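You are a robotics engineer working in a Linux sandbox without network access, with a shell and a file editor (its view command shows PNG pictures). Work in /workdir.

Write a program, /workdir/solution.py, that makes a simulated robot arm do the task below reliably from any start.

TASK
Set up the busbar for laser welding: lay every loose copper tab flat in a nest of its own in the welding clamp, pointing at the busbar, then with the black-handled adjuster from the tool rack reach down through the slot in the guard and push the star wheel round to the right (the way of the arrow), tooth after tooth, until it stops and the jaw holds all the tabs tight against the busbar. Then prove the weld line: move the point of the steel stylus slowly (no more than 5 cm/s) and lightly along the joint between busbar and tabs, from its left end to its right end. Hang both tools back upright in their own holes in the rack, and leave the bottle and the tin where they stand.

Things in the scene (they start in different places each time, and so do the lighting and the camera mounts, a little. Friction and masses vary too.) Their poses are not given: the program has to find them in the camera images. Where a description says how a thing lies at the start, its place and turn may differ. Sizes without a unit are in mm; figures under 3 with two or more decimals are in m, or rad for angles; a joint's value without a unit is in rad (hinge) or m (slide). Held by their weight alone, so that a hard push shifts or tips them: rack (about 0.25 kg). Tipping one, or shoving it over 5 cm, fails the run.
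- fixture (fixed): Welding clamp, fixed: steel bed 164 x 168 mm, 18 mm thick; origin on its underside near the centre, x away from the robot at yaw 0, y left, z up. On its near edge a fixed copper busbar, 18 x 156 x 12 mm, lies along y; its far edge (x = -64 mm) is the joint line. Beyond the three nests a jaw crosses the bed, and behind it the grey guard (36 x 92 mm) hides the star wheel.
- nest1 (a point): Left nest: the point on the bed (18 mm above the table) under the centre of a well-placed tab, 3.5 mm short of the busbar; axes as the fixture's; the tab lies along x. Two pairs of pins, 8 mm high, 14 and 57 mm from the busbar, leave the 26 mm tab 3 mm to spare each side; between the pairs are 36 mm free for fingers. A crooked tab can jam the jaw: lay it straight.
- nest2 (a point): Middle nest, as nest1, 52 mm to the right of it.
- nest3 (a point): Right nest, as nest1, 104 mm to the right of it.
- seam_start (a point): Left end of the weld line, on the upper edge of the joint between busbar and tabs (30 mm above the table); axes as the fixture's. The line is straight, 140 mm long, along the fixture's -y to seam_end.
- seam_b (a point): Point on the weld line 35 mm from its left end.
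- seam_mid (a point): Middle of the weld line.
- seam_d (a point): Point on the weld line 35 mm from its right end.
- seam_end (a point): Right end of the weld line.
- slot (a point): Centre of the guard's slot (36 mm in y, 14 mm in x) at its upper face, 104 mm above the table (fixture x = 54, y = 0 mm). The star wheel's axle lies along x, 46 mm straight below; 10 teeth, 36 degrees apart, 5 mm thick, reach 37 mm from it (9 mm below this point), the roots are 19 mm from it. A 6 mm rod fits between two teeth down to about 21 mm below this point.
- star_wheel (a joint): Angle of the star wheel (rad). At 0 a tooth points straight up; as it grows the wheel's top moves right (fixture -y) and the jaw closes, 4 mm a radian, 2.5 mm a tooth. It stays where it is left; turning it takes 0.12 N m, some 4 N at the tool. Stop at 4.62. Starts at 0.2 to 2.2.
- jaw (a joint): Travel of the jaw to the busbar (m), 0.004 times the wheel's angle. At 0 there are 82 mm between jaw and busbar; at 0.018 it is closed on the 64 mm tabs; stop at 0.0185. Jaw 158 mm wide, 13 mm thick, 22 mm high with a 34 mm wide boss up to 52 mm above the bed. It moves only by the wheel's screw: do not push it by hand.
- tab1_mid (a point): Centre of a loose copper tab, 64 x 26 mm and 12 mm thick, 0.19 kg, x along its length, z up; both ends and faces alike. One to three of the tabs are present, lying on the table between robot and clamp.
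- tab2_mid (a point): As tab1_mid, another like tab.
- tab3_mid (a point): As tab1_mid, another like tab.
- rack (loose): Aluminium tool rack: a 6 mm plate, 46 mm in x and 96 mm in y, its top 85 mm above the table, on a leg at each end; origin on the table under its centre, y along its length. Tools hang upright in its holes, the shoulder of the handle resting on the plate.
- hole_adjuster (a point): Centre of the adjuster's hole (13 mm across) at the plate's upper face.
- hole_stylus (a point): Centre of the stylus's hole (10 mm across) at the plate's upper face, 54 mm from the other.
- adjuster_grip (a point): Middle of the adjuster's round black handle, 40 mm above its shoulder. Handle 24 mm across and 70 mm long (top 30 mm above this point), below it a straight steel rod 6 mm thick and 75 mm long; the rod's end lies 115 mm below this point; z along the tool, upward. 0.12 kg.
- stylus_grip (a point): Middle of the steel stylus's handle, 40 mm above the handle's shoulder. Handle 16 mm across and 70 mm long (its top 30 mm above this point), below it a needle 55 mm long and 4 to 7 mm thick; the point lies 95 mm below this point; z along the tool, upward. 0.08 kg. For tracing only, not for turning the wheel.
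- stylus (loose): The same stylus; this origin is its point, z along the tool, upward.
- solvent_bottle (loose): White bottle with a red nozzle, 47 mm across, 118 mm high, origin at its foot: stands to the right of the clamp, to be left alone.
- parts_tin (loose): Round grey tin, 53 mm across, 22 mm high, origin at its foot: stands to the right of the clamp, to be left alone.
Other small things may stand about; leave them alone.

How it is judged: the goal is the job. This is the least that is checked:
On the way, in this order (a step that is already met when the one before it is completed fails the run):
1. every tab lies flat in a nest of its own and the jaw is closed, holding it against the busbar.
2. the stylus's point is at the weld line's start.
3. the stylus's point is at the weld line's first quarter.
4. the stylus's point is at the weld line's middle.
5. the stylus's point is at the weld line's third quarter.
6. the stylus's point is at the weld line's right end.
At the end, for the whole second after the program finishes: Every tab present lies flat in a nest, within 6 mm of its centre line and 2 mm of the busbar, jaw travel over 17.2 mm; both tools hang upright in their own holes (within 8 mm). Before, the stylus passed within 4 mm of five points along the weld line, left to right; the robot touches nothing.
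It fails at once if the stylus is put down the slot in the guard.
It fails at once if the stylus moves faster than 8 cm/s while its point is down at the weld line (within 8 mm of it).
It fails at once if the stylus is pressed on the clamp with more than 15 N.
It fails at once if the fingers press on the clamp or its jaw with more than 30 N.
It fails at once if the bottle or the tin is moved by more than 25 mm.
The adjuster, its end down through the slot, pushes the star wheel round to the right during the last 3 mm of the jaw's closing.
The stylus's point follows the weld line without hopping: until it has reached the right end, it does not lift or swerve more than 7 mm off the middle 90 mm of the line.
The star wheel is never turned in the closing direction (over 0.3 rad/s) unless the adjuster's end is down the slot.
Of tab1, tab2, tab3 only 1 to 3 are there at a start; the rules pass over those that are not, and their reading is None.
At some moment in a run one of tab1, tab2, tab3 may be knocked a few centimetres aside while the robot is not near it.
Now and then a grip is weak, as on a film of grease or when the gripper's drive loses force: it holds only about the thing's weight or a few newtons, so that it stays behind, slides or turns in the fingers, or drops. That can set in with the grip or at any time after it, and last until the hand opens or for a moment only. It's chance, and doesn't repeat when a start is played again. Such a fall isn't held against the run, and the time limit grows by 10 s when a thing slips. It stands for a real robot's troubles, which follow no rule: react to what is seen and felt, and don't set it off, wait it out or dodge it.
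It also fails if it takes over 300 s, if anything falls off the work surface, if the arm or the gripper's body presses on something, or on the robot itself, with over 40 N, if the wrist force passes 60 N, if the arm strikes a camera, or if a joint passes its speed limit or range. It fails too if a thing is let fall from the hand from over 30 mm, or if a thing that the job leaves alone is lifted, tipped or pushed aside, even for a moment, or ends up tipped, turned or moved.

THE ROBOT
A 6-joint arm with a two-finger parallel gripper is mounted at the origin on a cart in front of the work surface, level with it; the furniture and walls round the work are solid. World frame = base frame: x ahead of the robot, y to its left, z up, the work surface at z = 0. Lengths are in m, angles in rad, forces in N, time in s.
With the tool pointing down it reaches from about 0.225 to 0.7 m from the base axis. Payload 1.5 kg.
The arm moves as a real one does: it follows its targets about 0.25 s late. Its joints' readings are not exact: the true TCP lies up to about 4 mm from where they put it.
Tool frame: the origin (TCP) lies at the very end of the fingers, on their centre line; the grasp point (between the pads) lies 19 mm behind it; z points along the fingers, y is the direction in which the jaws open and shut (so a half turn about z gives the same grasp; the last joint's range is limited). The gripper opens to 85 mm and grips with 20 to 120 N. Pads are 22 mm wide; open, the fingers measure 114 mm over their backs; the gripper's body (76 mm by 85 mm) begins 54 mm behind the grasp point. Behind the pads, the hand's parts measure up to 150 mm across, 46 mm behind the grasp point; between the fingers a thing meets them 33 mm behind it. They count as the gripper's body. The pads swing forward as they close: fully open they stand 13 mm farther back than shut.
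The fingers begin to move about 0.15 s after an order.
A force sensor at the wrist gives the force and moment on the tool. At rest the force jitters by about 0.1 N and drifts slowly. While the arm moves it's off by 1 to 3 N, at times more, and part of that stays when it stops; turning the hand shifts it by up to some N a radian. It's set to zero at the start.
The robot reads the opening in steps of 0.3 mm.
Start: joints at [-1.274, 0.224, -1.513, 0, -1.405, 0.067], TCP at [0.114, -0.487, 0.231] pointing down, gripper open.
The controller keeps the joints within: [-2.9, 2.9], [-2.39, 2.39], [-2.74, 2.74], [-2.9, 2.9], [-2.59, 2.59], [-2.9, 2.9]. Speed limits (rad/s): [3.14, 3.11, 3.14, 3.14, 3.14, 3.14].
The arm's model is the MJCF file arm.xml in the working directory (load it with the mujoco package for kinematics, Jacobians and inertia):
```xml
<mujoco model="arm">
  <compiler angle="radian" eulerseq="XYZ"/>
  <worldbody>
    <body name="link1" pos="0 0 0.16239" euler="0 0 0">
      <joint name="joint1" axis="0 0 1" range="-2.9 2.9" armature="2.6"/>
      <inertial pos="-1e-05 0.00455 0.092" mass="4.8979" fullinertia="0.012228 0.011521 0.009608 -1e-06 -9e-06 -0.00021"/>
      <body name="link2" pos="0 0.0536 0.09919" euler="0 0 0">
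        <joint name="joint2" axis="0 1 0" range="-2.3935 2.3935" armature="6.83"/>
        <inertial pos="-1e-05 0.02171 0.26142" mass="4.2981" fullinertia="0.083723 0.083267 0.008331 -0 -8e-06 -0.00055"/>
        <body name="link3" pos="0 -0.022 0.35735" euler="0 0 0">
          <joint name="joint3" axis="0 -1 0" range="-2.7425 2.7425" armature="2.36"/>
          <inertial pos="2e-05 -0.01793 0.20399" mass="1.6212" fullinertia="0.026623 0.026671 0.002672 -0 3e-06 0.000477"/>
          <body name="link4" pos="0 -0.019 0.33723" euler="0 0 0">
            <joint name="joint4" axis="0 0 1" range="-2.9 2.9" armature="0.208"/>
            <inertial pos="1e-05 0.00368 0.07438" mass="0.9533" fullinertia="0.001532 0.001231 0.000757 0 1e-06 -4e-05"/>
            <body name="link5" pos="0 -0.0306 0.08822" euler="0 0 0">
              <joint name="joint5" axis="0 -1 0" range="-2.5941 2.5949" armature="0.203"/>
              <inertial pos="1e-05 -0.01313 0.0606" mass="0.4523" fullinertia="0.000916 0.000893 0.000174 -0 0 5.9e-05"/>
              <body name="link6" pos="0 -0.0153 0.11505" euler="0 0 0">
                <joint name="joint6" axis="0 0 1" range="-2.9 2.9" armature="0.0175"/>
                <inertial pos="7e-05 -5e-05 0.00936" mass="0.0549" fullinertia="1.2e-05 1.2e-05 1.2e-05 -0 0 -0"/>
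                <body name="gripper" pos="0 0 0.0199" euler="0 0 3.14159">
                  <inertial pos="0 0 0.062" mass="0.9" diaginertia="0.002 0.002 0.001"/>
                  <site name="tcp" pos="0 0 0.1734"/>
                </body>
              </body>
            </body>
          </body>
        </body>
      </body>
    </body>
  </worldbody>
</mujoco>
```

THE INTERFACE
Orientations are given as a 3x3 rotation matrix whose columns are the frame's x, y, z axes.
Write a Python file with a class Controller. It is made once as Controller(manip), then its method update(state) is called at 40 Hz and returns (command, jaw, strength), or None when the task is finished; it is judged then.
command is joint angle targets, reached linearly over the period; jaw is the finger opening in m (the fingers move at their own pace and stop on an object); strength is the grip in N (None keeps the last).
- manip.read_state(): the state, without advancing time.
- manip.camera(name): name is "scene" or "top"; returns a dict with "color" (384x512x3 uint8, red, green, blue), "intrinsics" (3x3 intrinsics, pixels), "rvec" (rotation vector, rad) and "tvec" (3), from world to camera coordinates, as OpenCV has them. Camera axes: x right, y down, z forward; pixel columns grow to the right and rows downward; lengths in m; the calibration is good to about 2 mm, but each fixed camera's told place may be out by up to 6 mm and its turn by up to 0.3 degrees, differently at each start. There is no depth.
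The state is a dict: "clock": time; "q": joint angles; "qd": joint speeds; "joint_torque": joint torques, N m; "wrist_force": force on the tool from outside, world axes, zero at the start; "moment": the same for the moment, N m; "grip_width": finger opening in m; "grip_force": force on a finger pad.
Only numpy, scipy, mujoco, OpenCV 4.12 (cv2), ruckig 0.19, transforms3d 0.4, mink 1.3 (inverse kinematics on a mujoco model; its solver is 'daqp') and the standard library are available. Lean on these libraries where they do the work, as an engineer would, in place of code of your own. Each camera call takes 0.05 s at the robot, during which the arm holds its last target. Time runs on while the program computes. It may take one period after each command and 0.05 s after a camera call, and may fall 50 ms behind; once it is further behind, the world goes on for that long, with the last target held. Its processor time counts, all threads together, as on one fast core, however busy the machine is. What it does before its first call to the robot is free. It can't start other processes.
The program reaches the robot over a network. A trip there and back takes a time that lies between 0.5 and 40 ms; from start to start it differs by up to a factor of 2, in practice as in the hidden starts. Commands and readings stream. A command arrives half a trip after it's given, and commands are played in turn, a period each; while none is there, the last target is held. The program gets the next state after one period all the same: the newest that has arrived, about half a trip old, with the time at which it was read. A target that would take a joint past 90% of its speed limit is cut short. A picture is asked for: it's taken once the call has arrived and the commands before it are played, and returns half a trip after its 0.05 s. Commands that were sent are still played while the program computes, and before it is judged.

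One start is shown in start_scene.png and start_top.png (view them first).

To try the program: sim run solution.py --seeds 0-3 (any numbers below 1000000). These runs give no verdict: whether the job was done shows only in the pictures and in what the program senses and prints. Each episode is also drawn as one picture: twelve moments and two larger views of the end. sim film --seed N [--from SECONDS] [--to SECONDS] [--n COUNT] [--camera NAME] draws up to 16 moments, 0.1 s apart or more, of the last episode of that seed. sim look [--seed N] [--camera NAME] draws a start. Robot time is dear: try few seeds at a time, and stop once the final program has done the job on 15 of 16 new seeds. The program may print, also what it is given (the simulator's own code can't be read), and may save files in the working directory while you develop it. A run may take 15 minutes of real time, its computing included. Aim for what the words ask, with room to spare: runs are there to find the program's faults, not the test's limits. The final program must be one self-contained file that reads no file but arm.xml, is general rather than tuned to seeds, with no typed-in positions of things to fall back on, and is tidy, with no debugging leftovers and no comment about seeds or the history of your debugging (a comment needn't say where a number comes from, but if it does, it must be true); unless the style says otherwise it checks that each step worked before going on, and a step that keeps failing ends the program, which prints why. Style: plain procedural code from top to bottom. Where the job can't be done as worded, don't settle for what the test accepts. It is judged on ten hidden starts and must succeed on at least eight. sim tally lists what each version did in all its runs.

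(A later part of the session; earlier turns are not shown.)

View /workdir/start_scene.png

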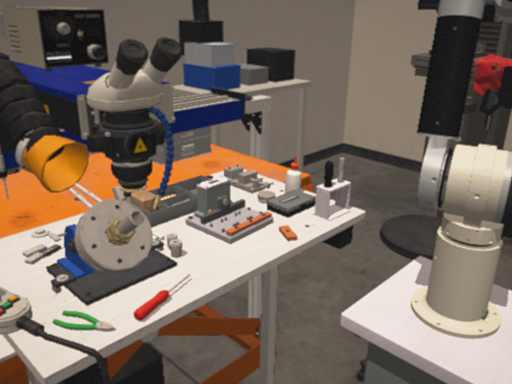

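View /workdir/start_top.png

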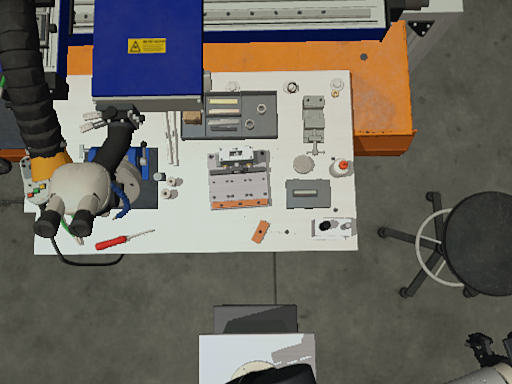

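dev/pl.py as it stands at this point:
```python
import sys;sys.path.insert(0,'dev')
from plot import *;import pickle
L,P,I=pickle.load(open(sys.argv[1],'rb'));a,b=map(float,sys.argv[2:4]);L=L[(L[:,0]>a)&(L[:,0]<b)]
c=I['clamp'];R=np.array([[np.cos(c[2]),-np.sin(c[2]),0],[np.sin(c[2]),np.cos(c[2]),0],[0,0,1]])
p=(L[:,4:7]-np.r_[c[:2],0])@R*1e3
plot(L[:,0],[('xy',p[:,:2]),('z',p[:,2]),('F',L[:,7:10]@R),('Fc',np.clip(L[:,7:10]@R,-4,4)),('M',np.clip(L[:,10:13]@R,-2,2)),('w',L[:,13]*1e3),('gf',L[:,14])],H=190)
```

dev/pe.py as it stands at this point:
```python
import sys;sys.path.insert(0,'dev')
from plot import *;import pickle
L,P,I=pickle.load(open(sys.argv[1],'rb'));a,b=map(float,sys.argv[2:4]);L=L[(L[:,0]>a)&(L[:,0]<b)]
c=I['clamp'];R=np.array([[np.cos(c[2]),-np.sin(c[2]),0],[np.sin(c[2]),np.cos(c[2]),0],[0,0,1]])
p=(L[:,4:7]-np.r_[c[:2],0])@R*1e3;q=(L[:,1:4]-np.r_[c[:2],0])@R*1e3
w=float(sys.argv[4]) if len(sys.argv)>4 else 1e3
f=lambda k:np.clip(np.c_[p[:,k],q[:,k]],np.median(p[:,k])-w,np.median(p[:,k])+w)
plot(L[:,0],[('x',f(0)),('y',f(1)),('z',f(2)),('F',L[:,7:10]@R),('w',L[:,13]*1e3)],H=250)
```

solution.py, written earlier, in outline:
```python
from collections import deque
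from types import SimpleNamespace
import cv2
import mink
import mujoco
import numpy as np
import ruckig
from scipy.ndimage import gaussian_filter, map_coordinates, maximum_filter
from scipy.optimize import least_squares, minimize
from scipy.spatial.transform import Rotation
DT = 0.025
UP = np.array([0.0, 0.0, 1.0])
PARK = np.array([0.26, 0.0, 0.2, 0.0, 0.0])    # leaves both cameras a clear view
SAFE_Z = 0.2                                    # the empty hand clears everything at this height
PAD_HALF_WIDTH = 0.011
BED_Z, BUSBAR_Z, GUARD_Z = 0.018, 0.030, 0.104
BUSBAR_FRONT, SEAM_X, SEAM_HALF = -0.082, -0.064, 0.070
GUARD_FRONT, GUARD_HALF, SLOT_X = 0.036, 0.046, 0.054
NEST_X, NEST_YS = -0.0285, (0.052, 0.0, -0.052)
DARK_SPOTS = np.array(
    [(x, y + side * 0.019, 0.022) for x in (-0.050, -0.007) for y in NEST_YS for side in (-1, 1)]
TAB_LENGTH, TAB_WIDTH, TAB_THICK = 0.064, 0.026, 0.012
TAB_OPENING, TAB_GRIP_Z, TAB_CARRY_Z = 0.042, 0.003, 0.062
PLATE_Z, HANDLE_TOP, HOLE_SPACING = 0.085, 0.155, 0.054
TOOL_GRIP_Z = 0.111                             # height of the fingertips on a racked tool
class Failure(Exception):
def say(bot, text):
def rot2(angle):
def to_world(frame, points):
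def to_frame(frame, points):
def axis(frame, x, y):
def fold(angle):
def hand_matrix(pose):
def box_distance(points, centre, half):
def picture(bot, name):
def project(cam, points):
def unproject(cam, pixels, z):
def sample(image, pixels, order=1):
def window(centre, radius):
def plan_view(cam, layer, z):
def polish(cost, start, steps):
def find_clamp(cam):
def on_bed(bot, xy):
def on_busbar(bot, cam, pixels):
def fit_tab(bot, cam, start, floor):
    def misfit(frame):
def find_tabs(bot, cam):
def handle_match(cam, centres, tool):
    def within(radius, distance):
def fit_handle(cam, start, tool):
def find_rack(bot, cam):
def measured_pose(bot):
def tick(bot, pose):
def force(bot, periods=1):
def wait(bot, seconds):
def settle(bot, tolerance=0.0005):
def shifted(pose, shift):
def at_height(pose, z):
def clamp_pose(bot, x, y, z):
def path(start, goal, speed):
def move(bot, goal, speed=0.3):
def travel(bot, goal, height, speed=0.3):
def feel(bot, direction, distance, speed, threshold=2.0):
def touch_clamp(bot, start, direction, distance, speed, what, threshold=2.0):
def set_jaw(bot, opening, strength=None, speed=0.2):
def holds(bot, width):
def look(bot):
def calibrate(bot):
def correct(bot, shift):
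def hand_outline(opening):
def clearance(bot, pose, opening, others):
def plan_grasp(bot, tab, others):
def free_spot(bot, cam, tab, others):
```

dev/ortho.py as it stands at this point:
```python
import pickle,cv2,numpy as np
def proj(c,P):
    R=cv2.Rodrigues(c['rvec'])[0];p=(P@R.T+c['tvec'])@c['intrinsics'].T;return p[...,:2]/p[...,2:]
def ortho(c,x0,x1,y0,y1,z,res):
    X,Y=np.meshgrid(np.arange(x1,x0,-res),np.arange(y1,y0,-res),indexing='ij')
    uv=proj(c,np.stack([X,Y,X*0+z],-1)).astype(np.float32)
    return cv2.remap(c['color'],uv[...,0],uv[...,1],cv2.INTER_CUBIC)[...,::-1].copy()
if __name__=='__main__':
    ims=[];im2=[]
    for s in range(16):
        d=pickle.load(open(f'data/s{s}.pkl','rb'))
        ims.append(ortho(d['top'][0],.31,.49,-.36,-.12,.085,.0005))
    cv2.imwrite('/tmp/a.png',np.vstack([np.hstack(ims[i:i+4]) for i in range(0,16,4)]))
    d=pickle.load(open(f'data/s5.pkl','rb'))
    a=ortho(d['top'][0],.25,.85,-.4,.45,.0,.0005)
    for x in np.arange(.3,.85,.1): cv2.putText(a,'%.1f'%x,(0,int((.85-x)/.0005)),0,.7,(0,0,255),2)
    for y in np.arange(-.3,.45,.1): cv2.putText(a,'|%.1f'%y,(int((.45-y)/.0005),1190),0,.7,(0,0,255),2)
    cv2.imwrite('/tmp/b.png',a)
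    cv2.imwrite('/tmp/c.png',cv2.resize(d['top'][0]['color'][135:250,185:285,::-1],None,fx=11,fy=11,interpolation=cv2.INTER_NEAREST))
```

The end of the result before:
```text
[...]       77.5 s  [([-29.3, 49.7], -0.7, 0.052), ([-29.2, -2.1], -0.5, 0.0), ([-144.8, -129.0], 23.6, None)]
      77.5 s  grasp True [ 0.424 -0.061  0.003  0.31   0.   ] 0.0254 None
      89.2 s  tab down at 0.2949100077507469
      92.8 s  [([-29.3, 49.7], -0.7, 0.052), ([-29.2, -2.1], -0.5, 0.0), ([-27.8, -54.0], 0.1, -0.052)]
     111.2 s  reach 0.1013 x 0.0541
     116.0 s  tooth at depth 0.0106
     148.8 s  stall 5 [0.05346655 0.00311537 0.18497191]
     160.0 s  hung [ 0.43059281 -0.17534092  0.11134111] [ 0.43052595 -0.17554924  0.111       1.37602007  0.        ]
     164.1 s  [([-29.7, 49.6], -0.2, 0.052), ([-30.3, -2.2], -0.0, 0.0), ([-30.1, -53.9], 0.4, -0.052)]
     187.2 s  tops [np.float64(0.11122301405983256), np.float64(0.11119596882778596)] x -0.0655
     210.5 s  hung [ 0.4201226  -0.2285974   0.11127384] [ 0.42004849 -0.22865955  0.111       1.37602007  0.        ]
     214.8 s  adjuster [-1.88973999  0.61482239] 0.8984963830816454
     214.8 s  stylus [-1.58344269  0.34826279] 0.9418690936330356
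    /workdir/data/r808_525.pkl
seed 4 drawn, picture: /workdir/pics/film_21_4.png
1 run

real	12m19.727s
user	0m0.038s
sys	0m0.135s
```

```bash
cd /workdir; python dev/pl.py data/r808_525.pkl 29 105; cp /tmp/p.png /tmp/q.png; python dev/pl.py data/r808_525.pkl 105 165;  cp /tmp/p.png /tmp/r.png; python dev/pl.py data/r808_525.pkl 165 215
cat > dev/nest.py <<'E'
import sys;sys.path.insert(0,'.')
from solution import *
import pickle
L,P,I=pickle.load(open(sys.argv[1],'rb'));ims=[]
tops=[p for p in P if p[1]=='top']
for t,n,pose,off,c in [tops[int(k)] for k in sys.argv[2:]]:
    c['R']=cv2.Rodrigues(c['rvec'])[0]
    X,Y=np.meshgrid(np.arange(.05,-.1,-.0002),np.arange(.09,-.09,-.0002),indexing='ij')
    uv=project(c,to_world(I['clamp'],np.stack([X,Y,X*0+.03],-1))).astype(np.float32)
    im=cv2.remap(c['color'],uv[...,0],uv[...,1],cv2.INTER_CUBIC)[...,::-1].copy()
    for y in NEST_YS: cv2.rectangle(im,(int((.09-y-.013)/.0002),250),(int((.09-y+.013)/.0002),570),(255,0,0),1)
    cv2.putText(im,'%.1f'%t,(5,25),0,.8,(0,0,255),2);ims.append(im)
cv2.imwrite('/tmp/a.png',np.hstack(ims))
E
python dev/nest.py data/r808_525.pkl -3 -2
```

View /tmp/a.png

View /tmp/q.png

View /tmp/r.png

View /tmp/p.png

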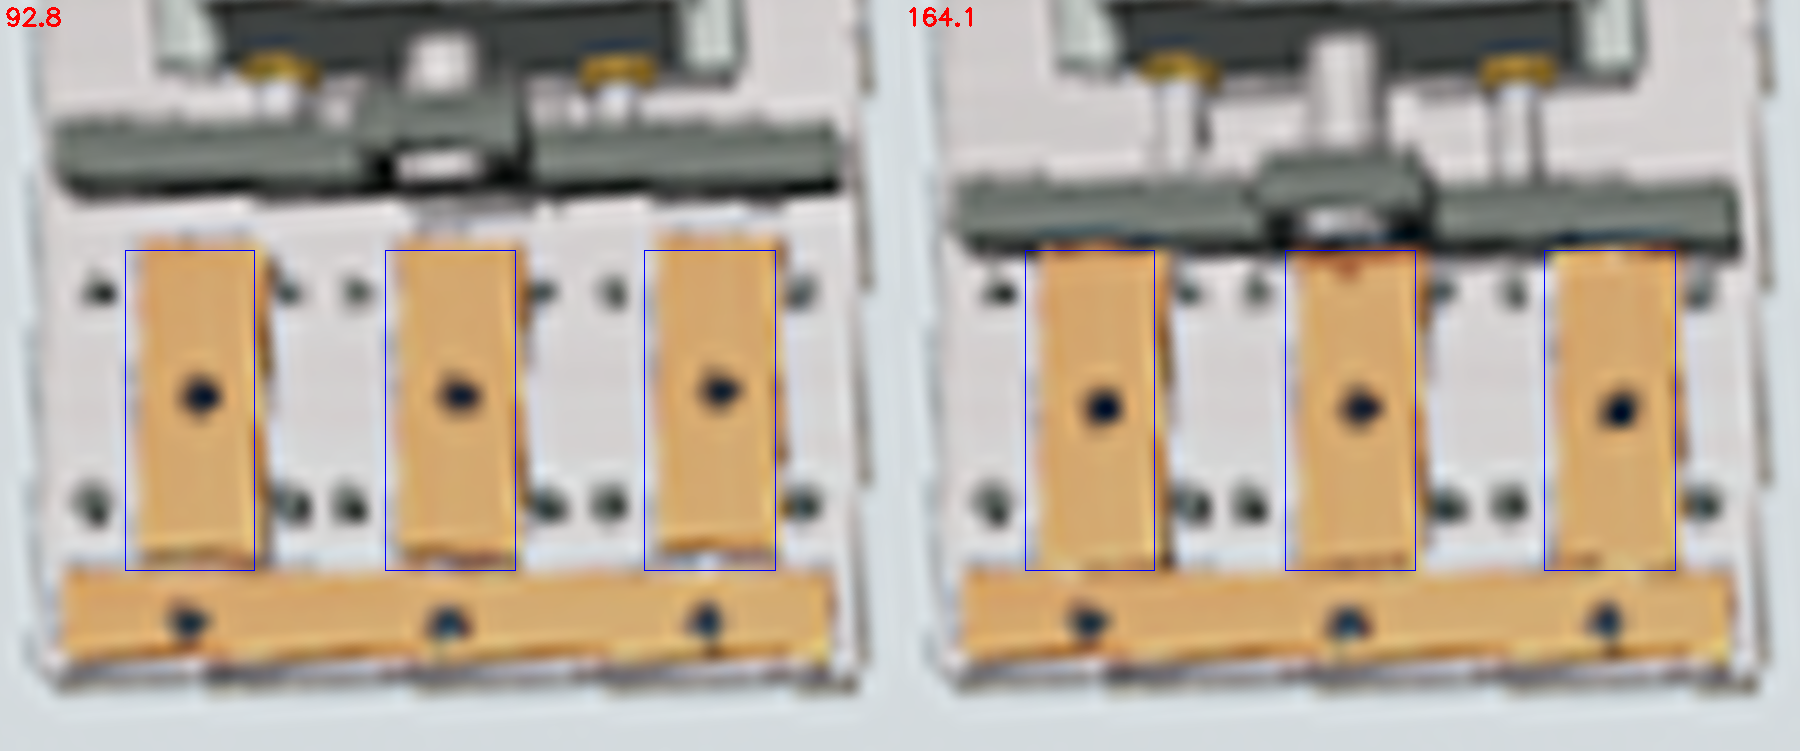

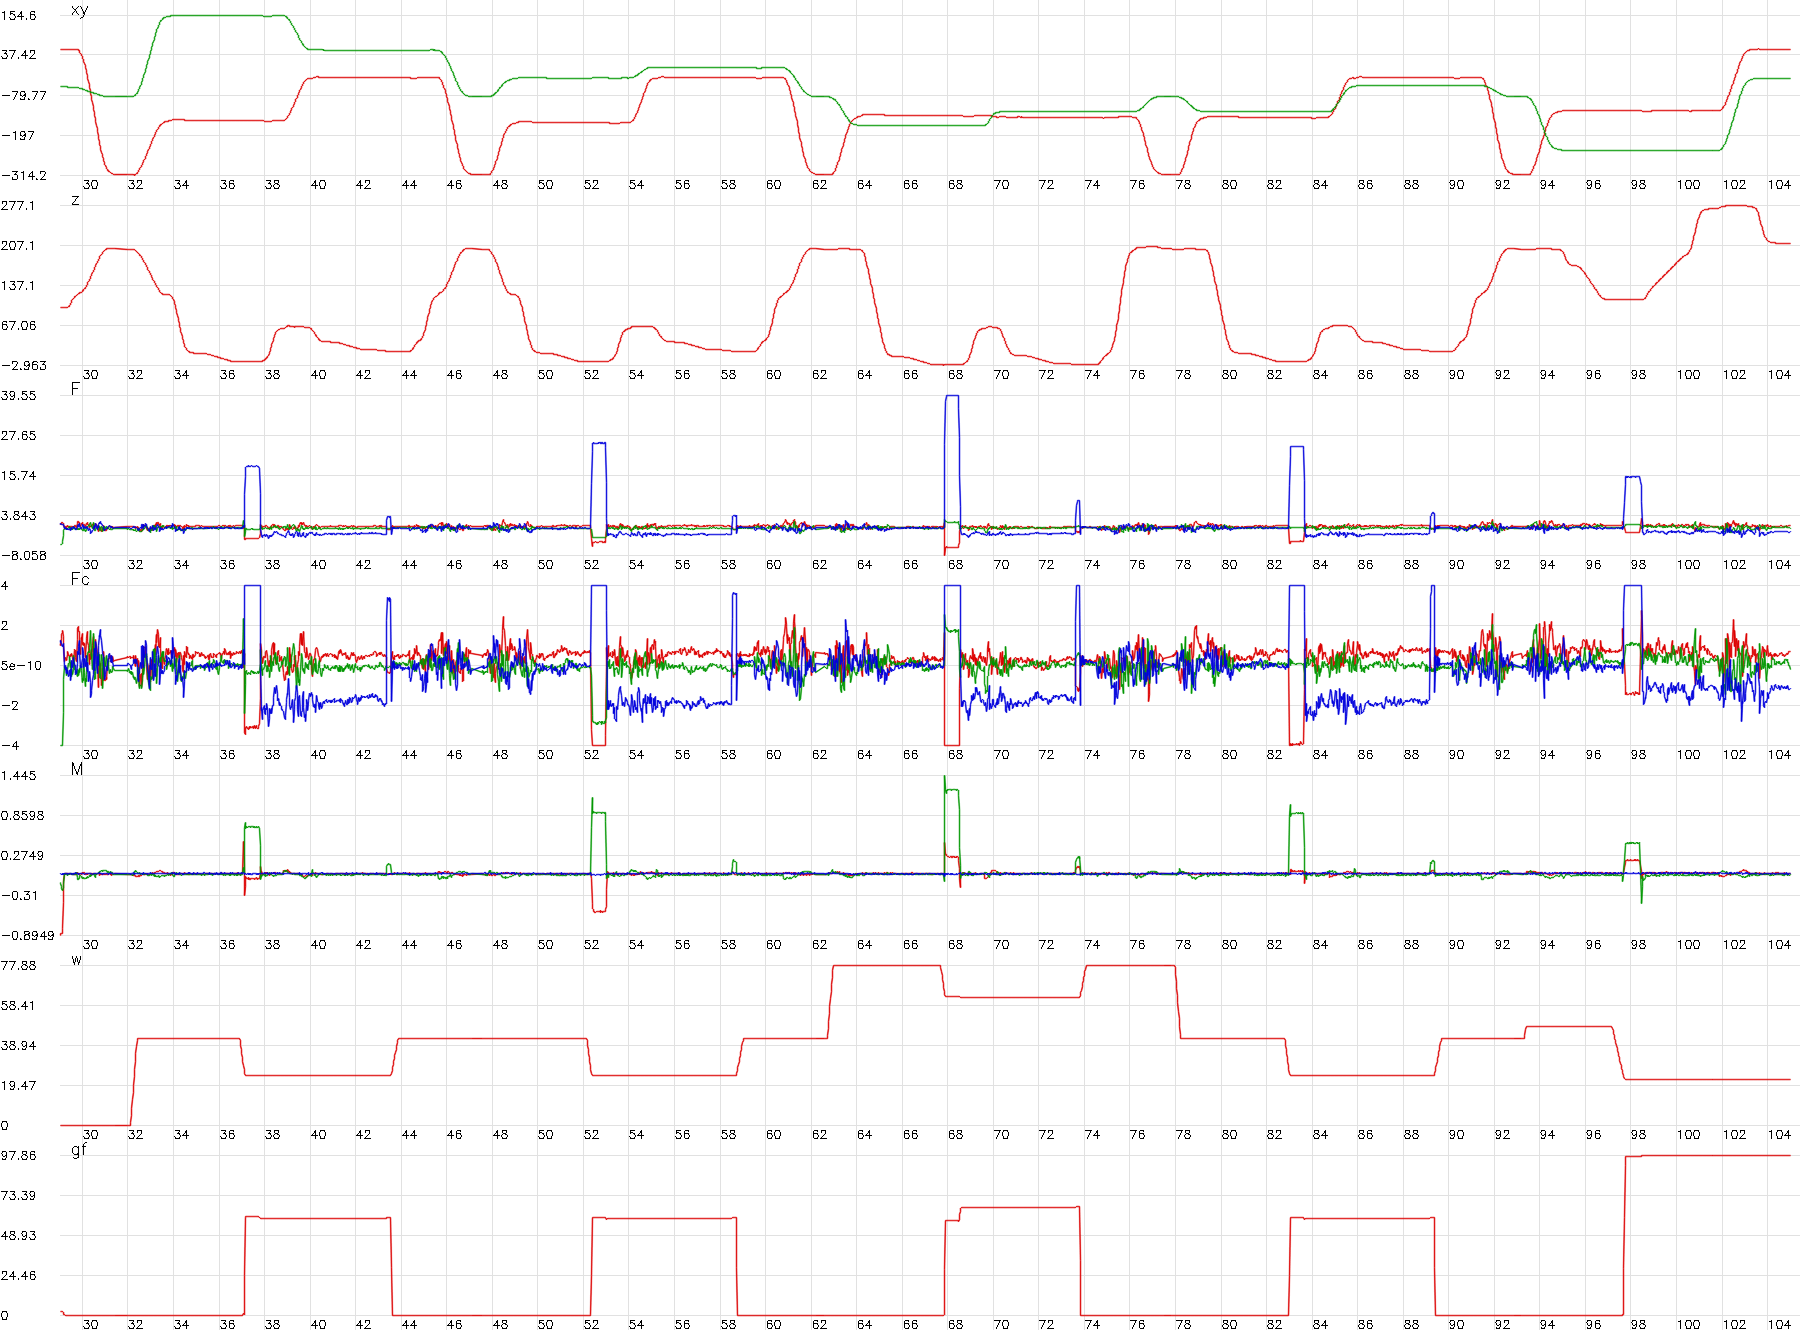

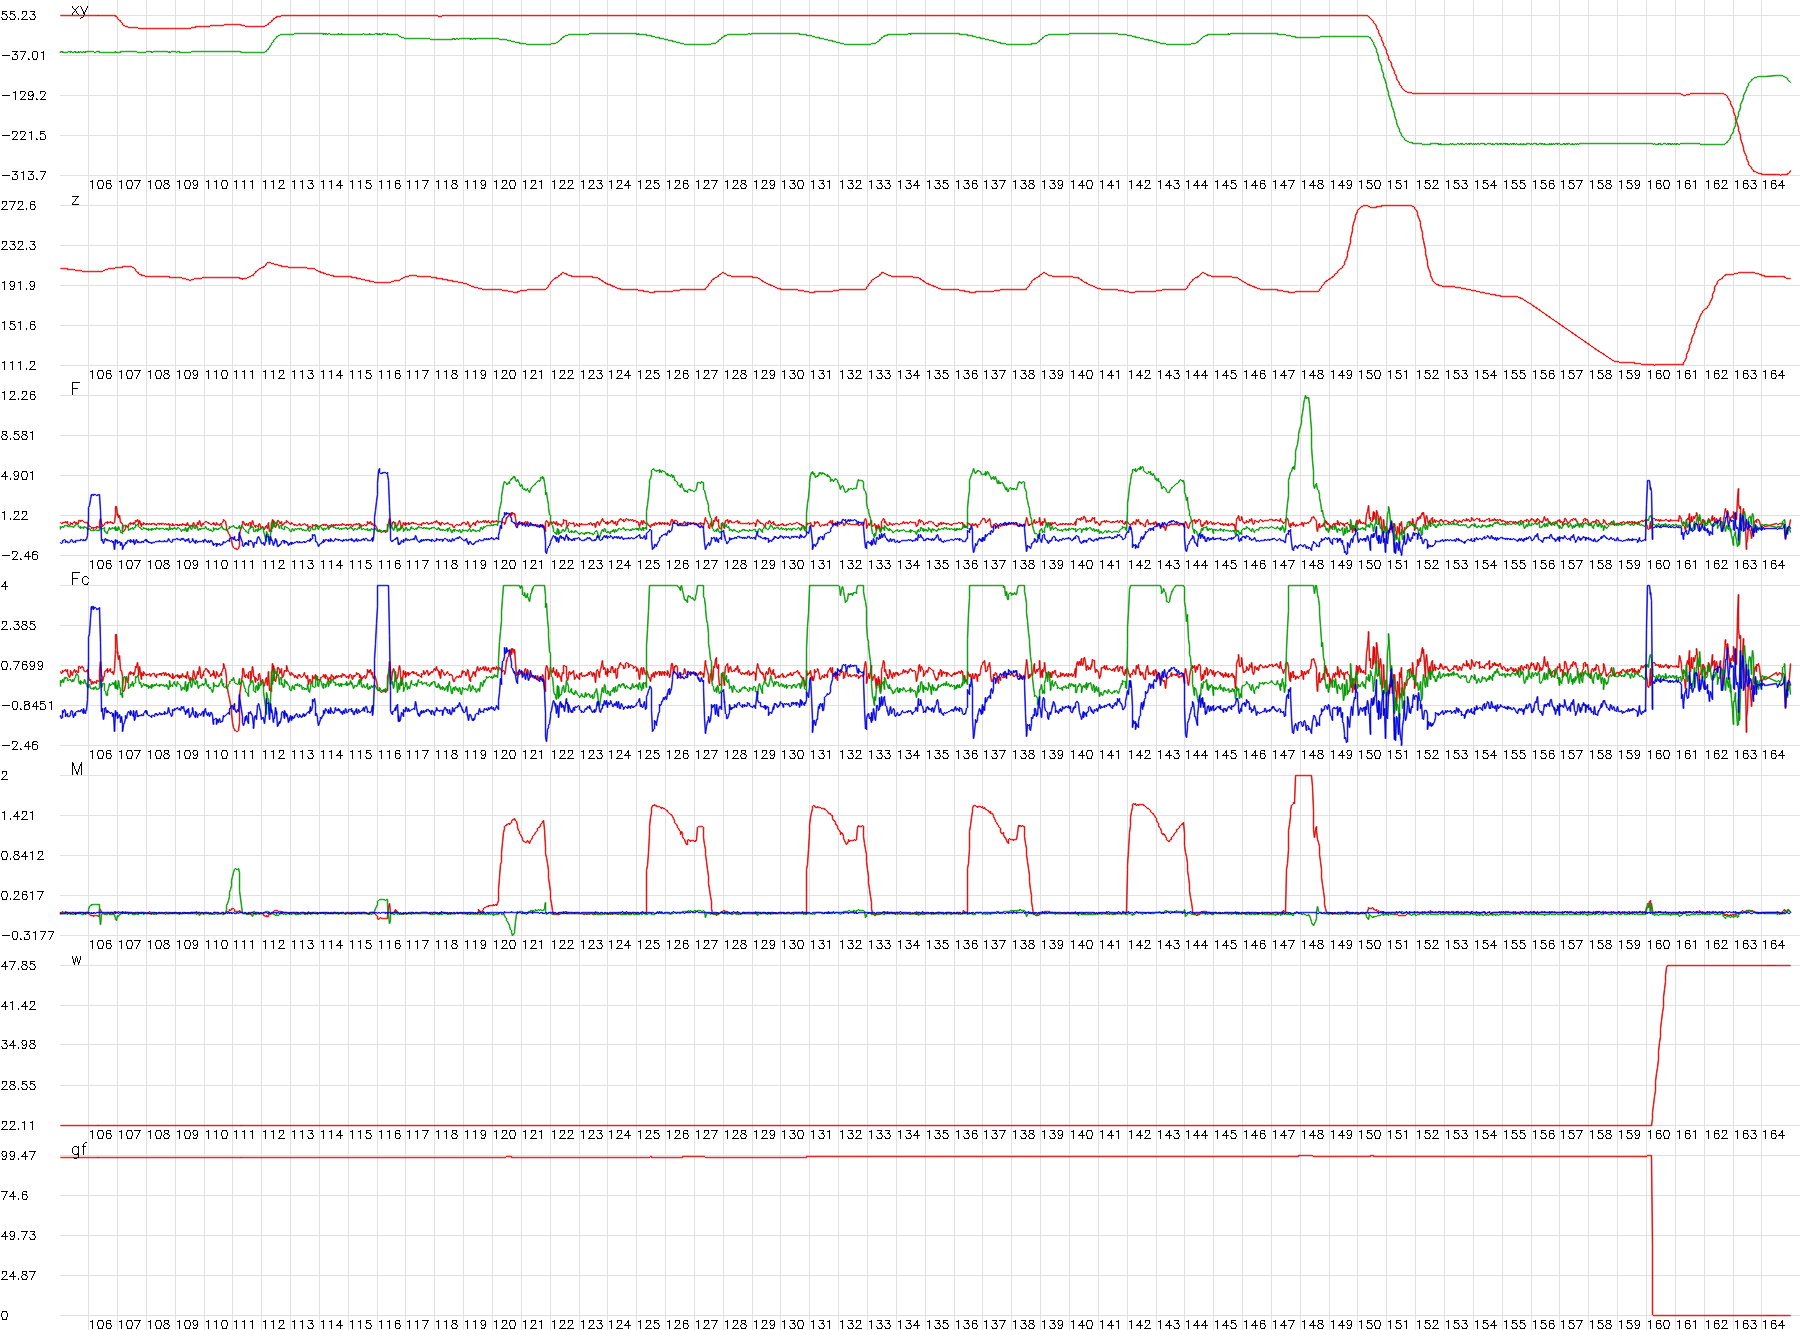

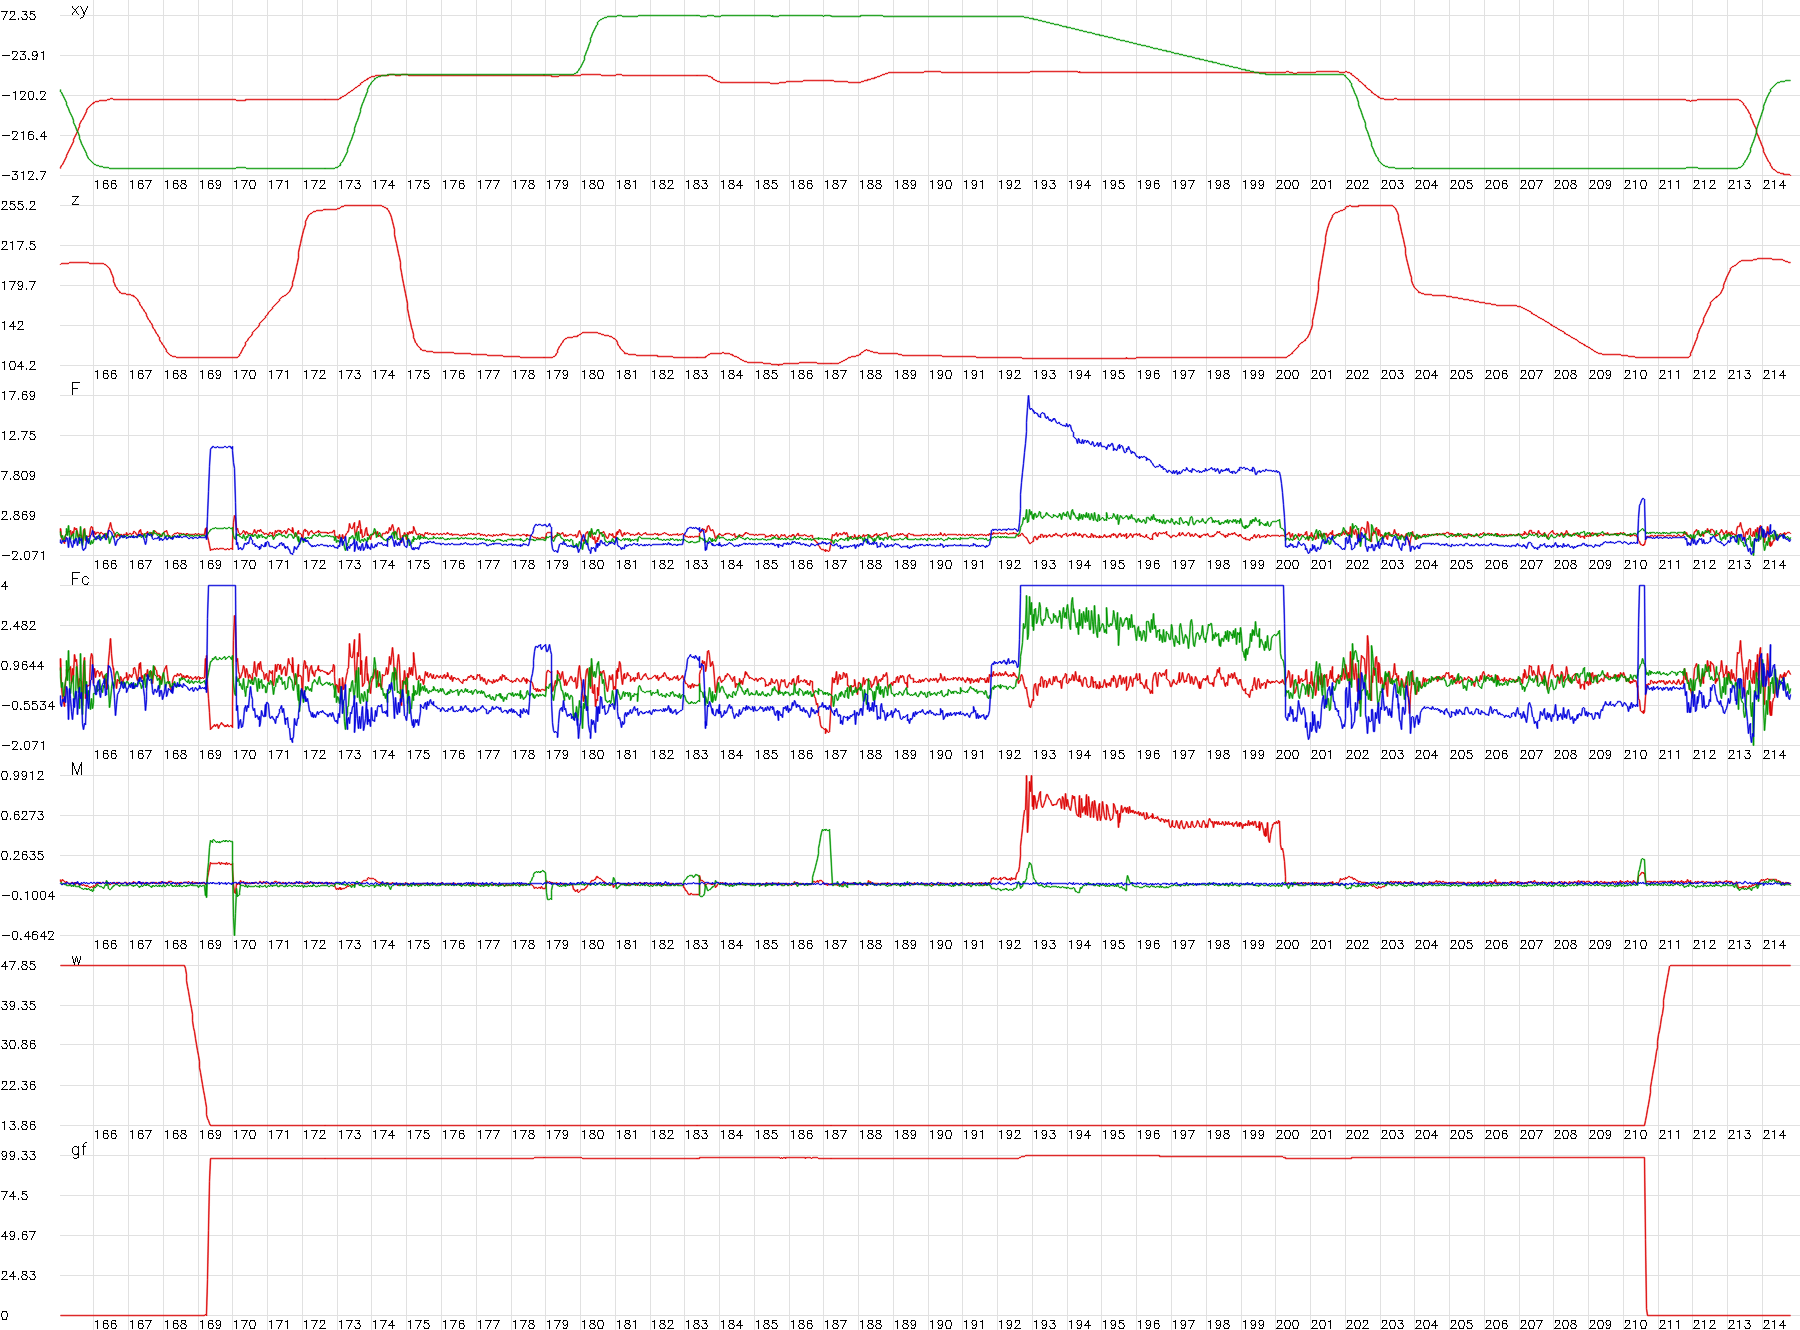

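```bash
cd /workdir; python dev/pe.py data/r808_525.pkl 189 201 3; python - <<'E'
import pickle,cv2,numpy as np
L,P,I=pickle.load(open('data/r808_525.pkl','rb'))
S=[p for p in P if p[1]=='scene']
ims=[cv2.resize(p[4]['color'][90:250,180:380,::-1],None,fx=3,fy=3,interpolation=cv2.INTER_CUBIC) for p in S][:9]
cv2.imwrite('/tmp/a.png',np.vstack([np.hstack(ims[i:i+3]) for i in (0,3,6)]))
E
```

View /tmp/p.png

View /tmp/a.png

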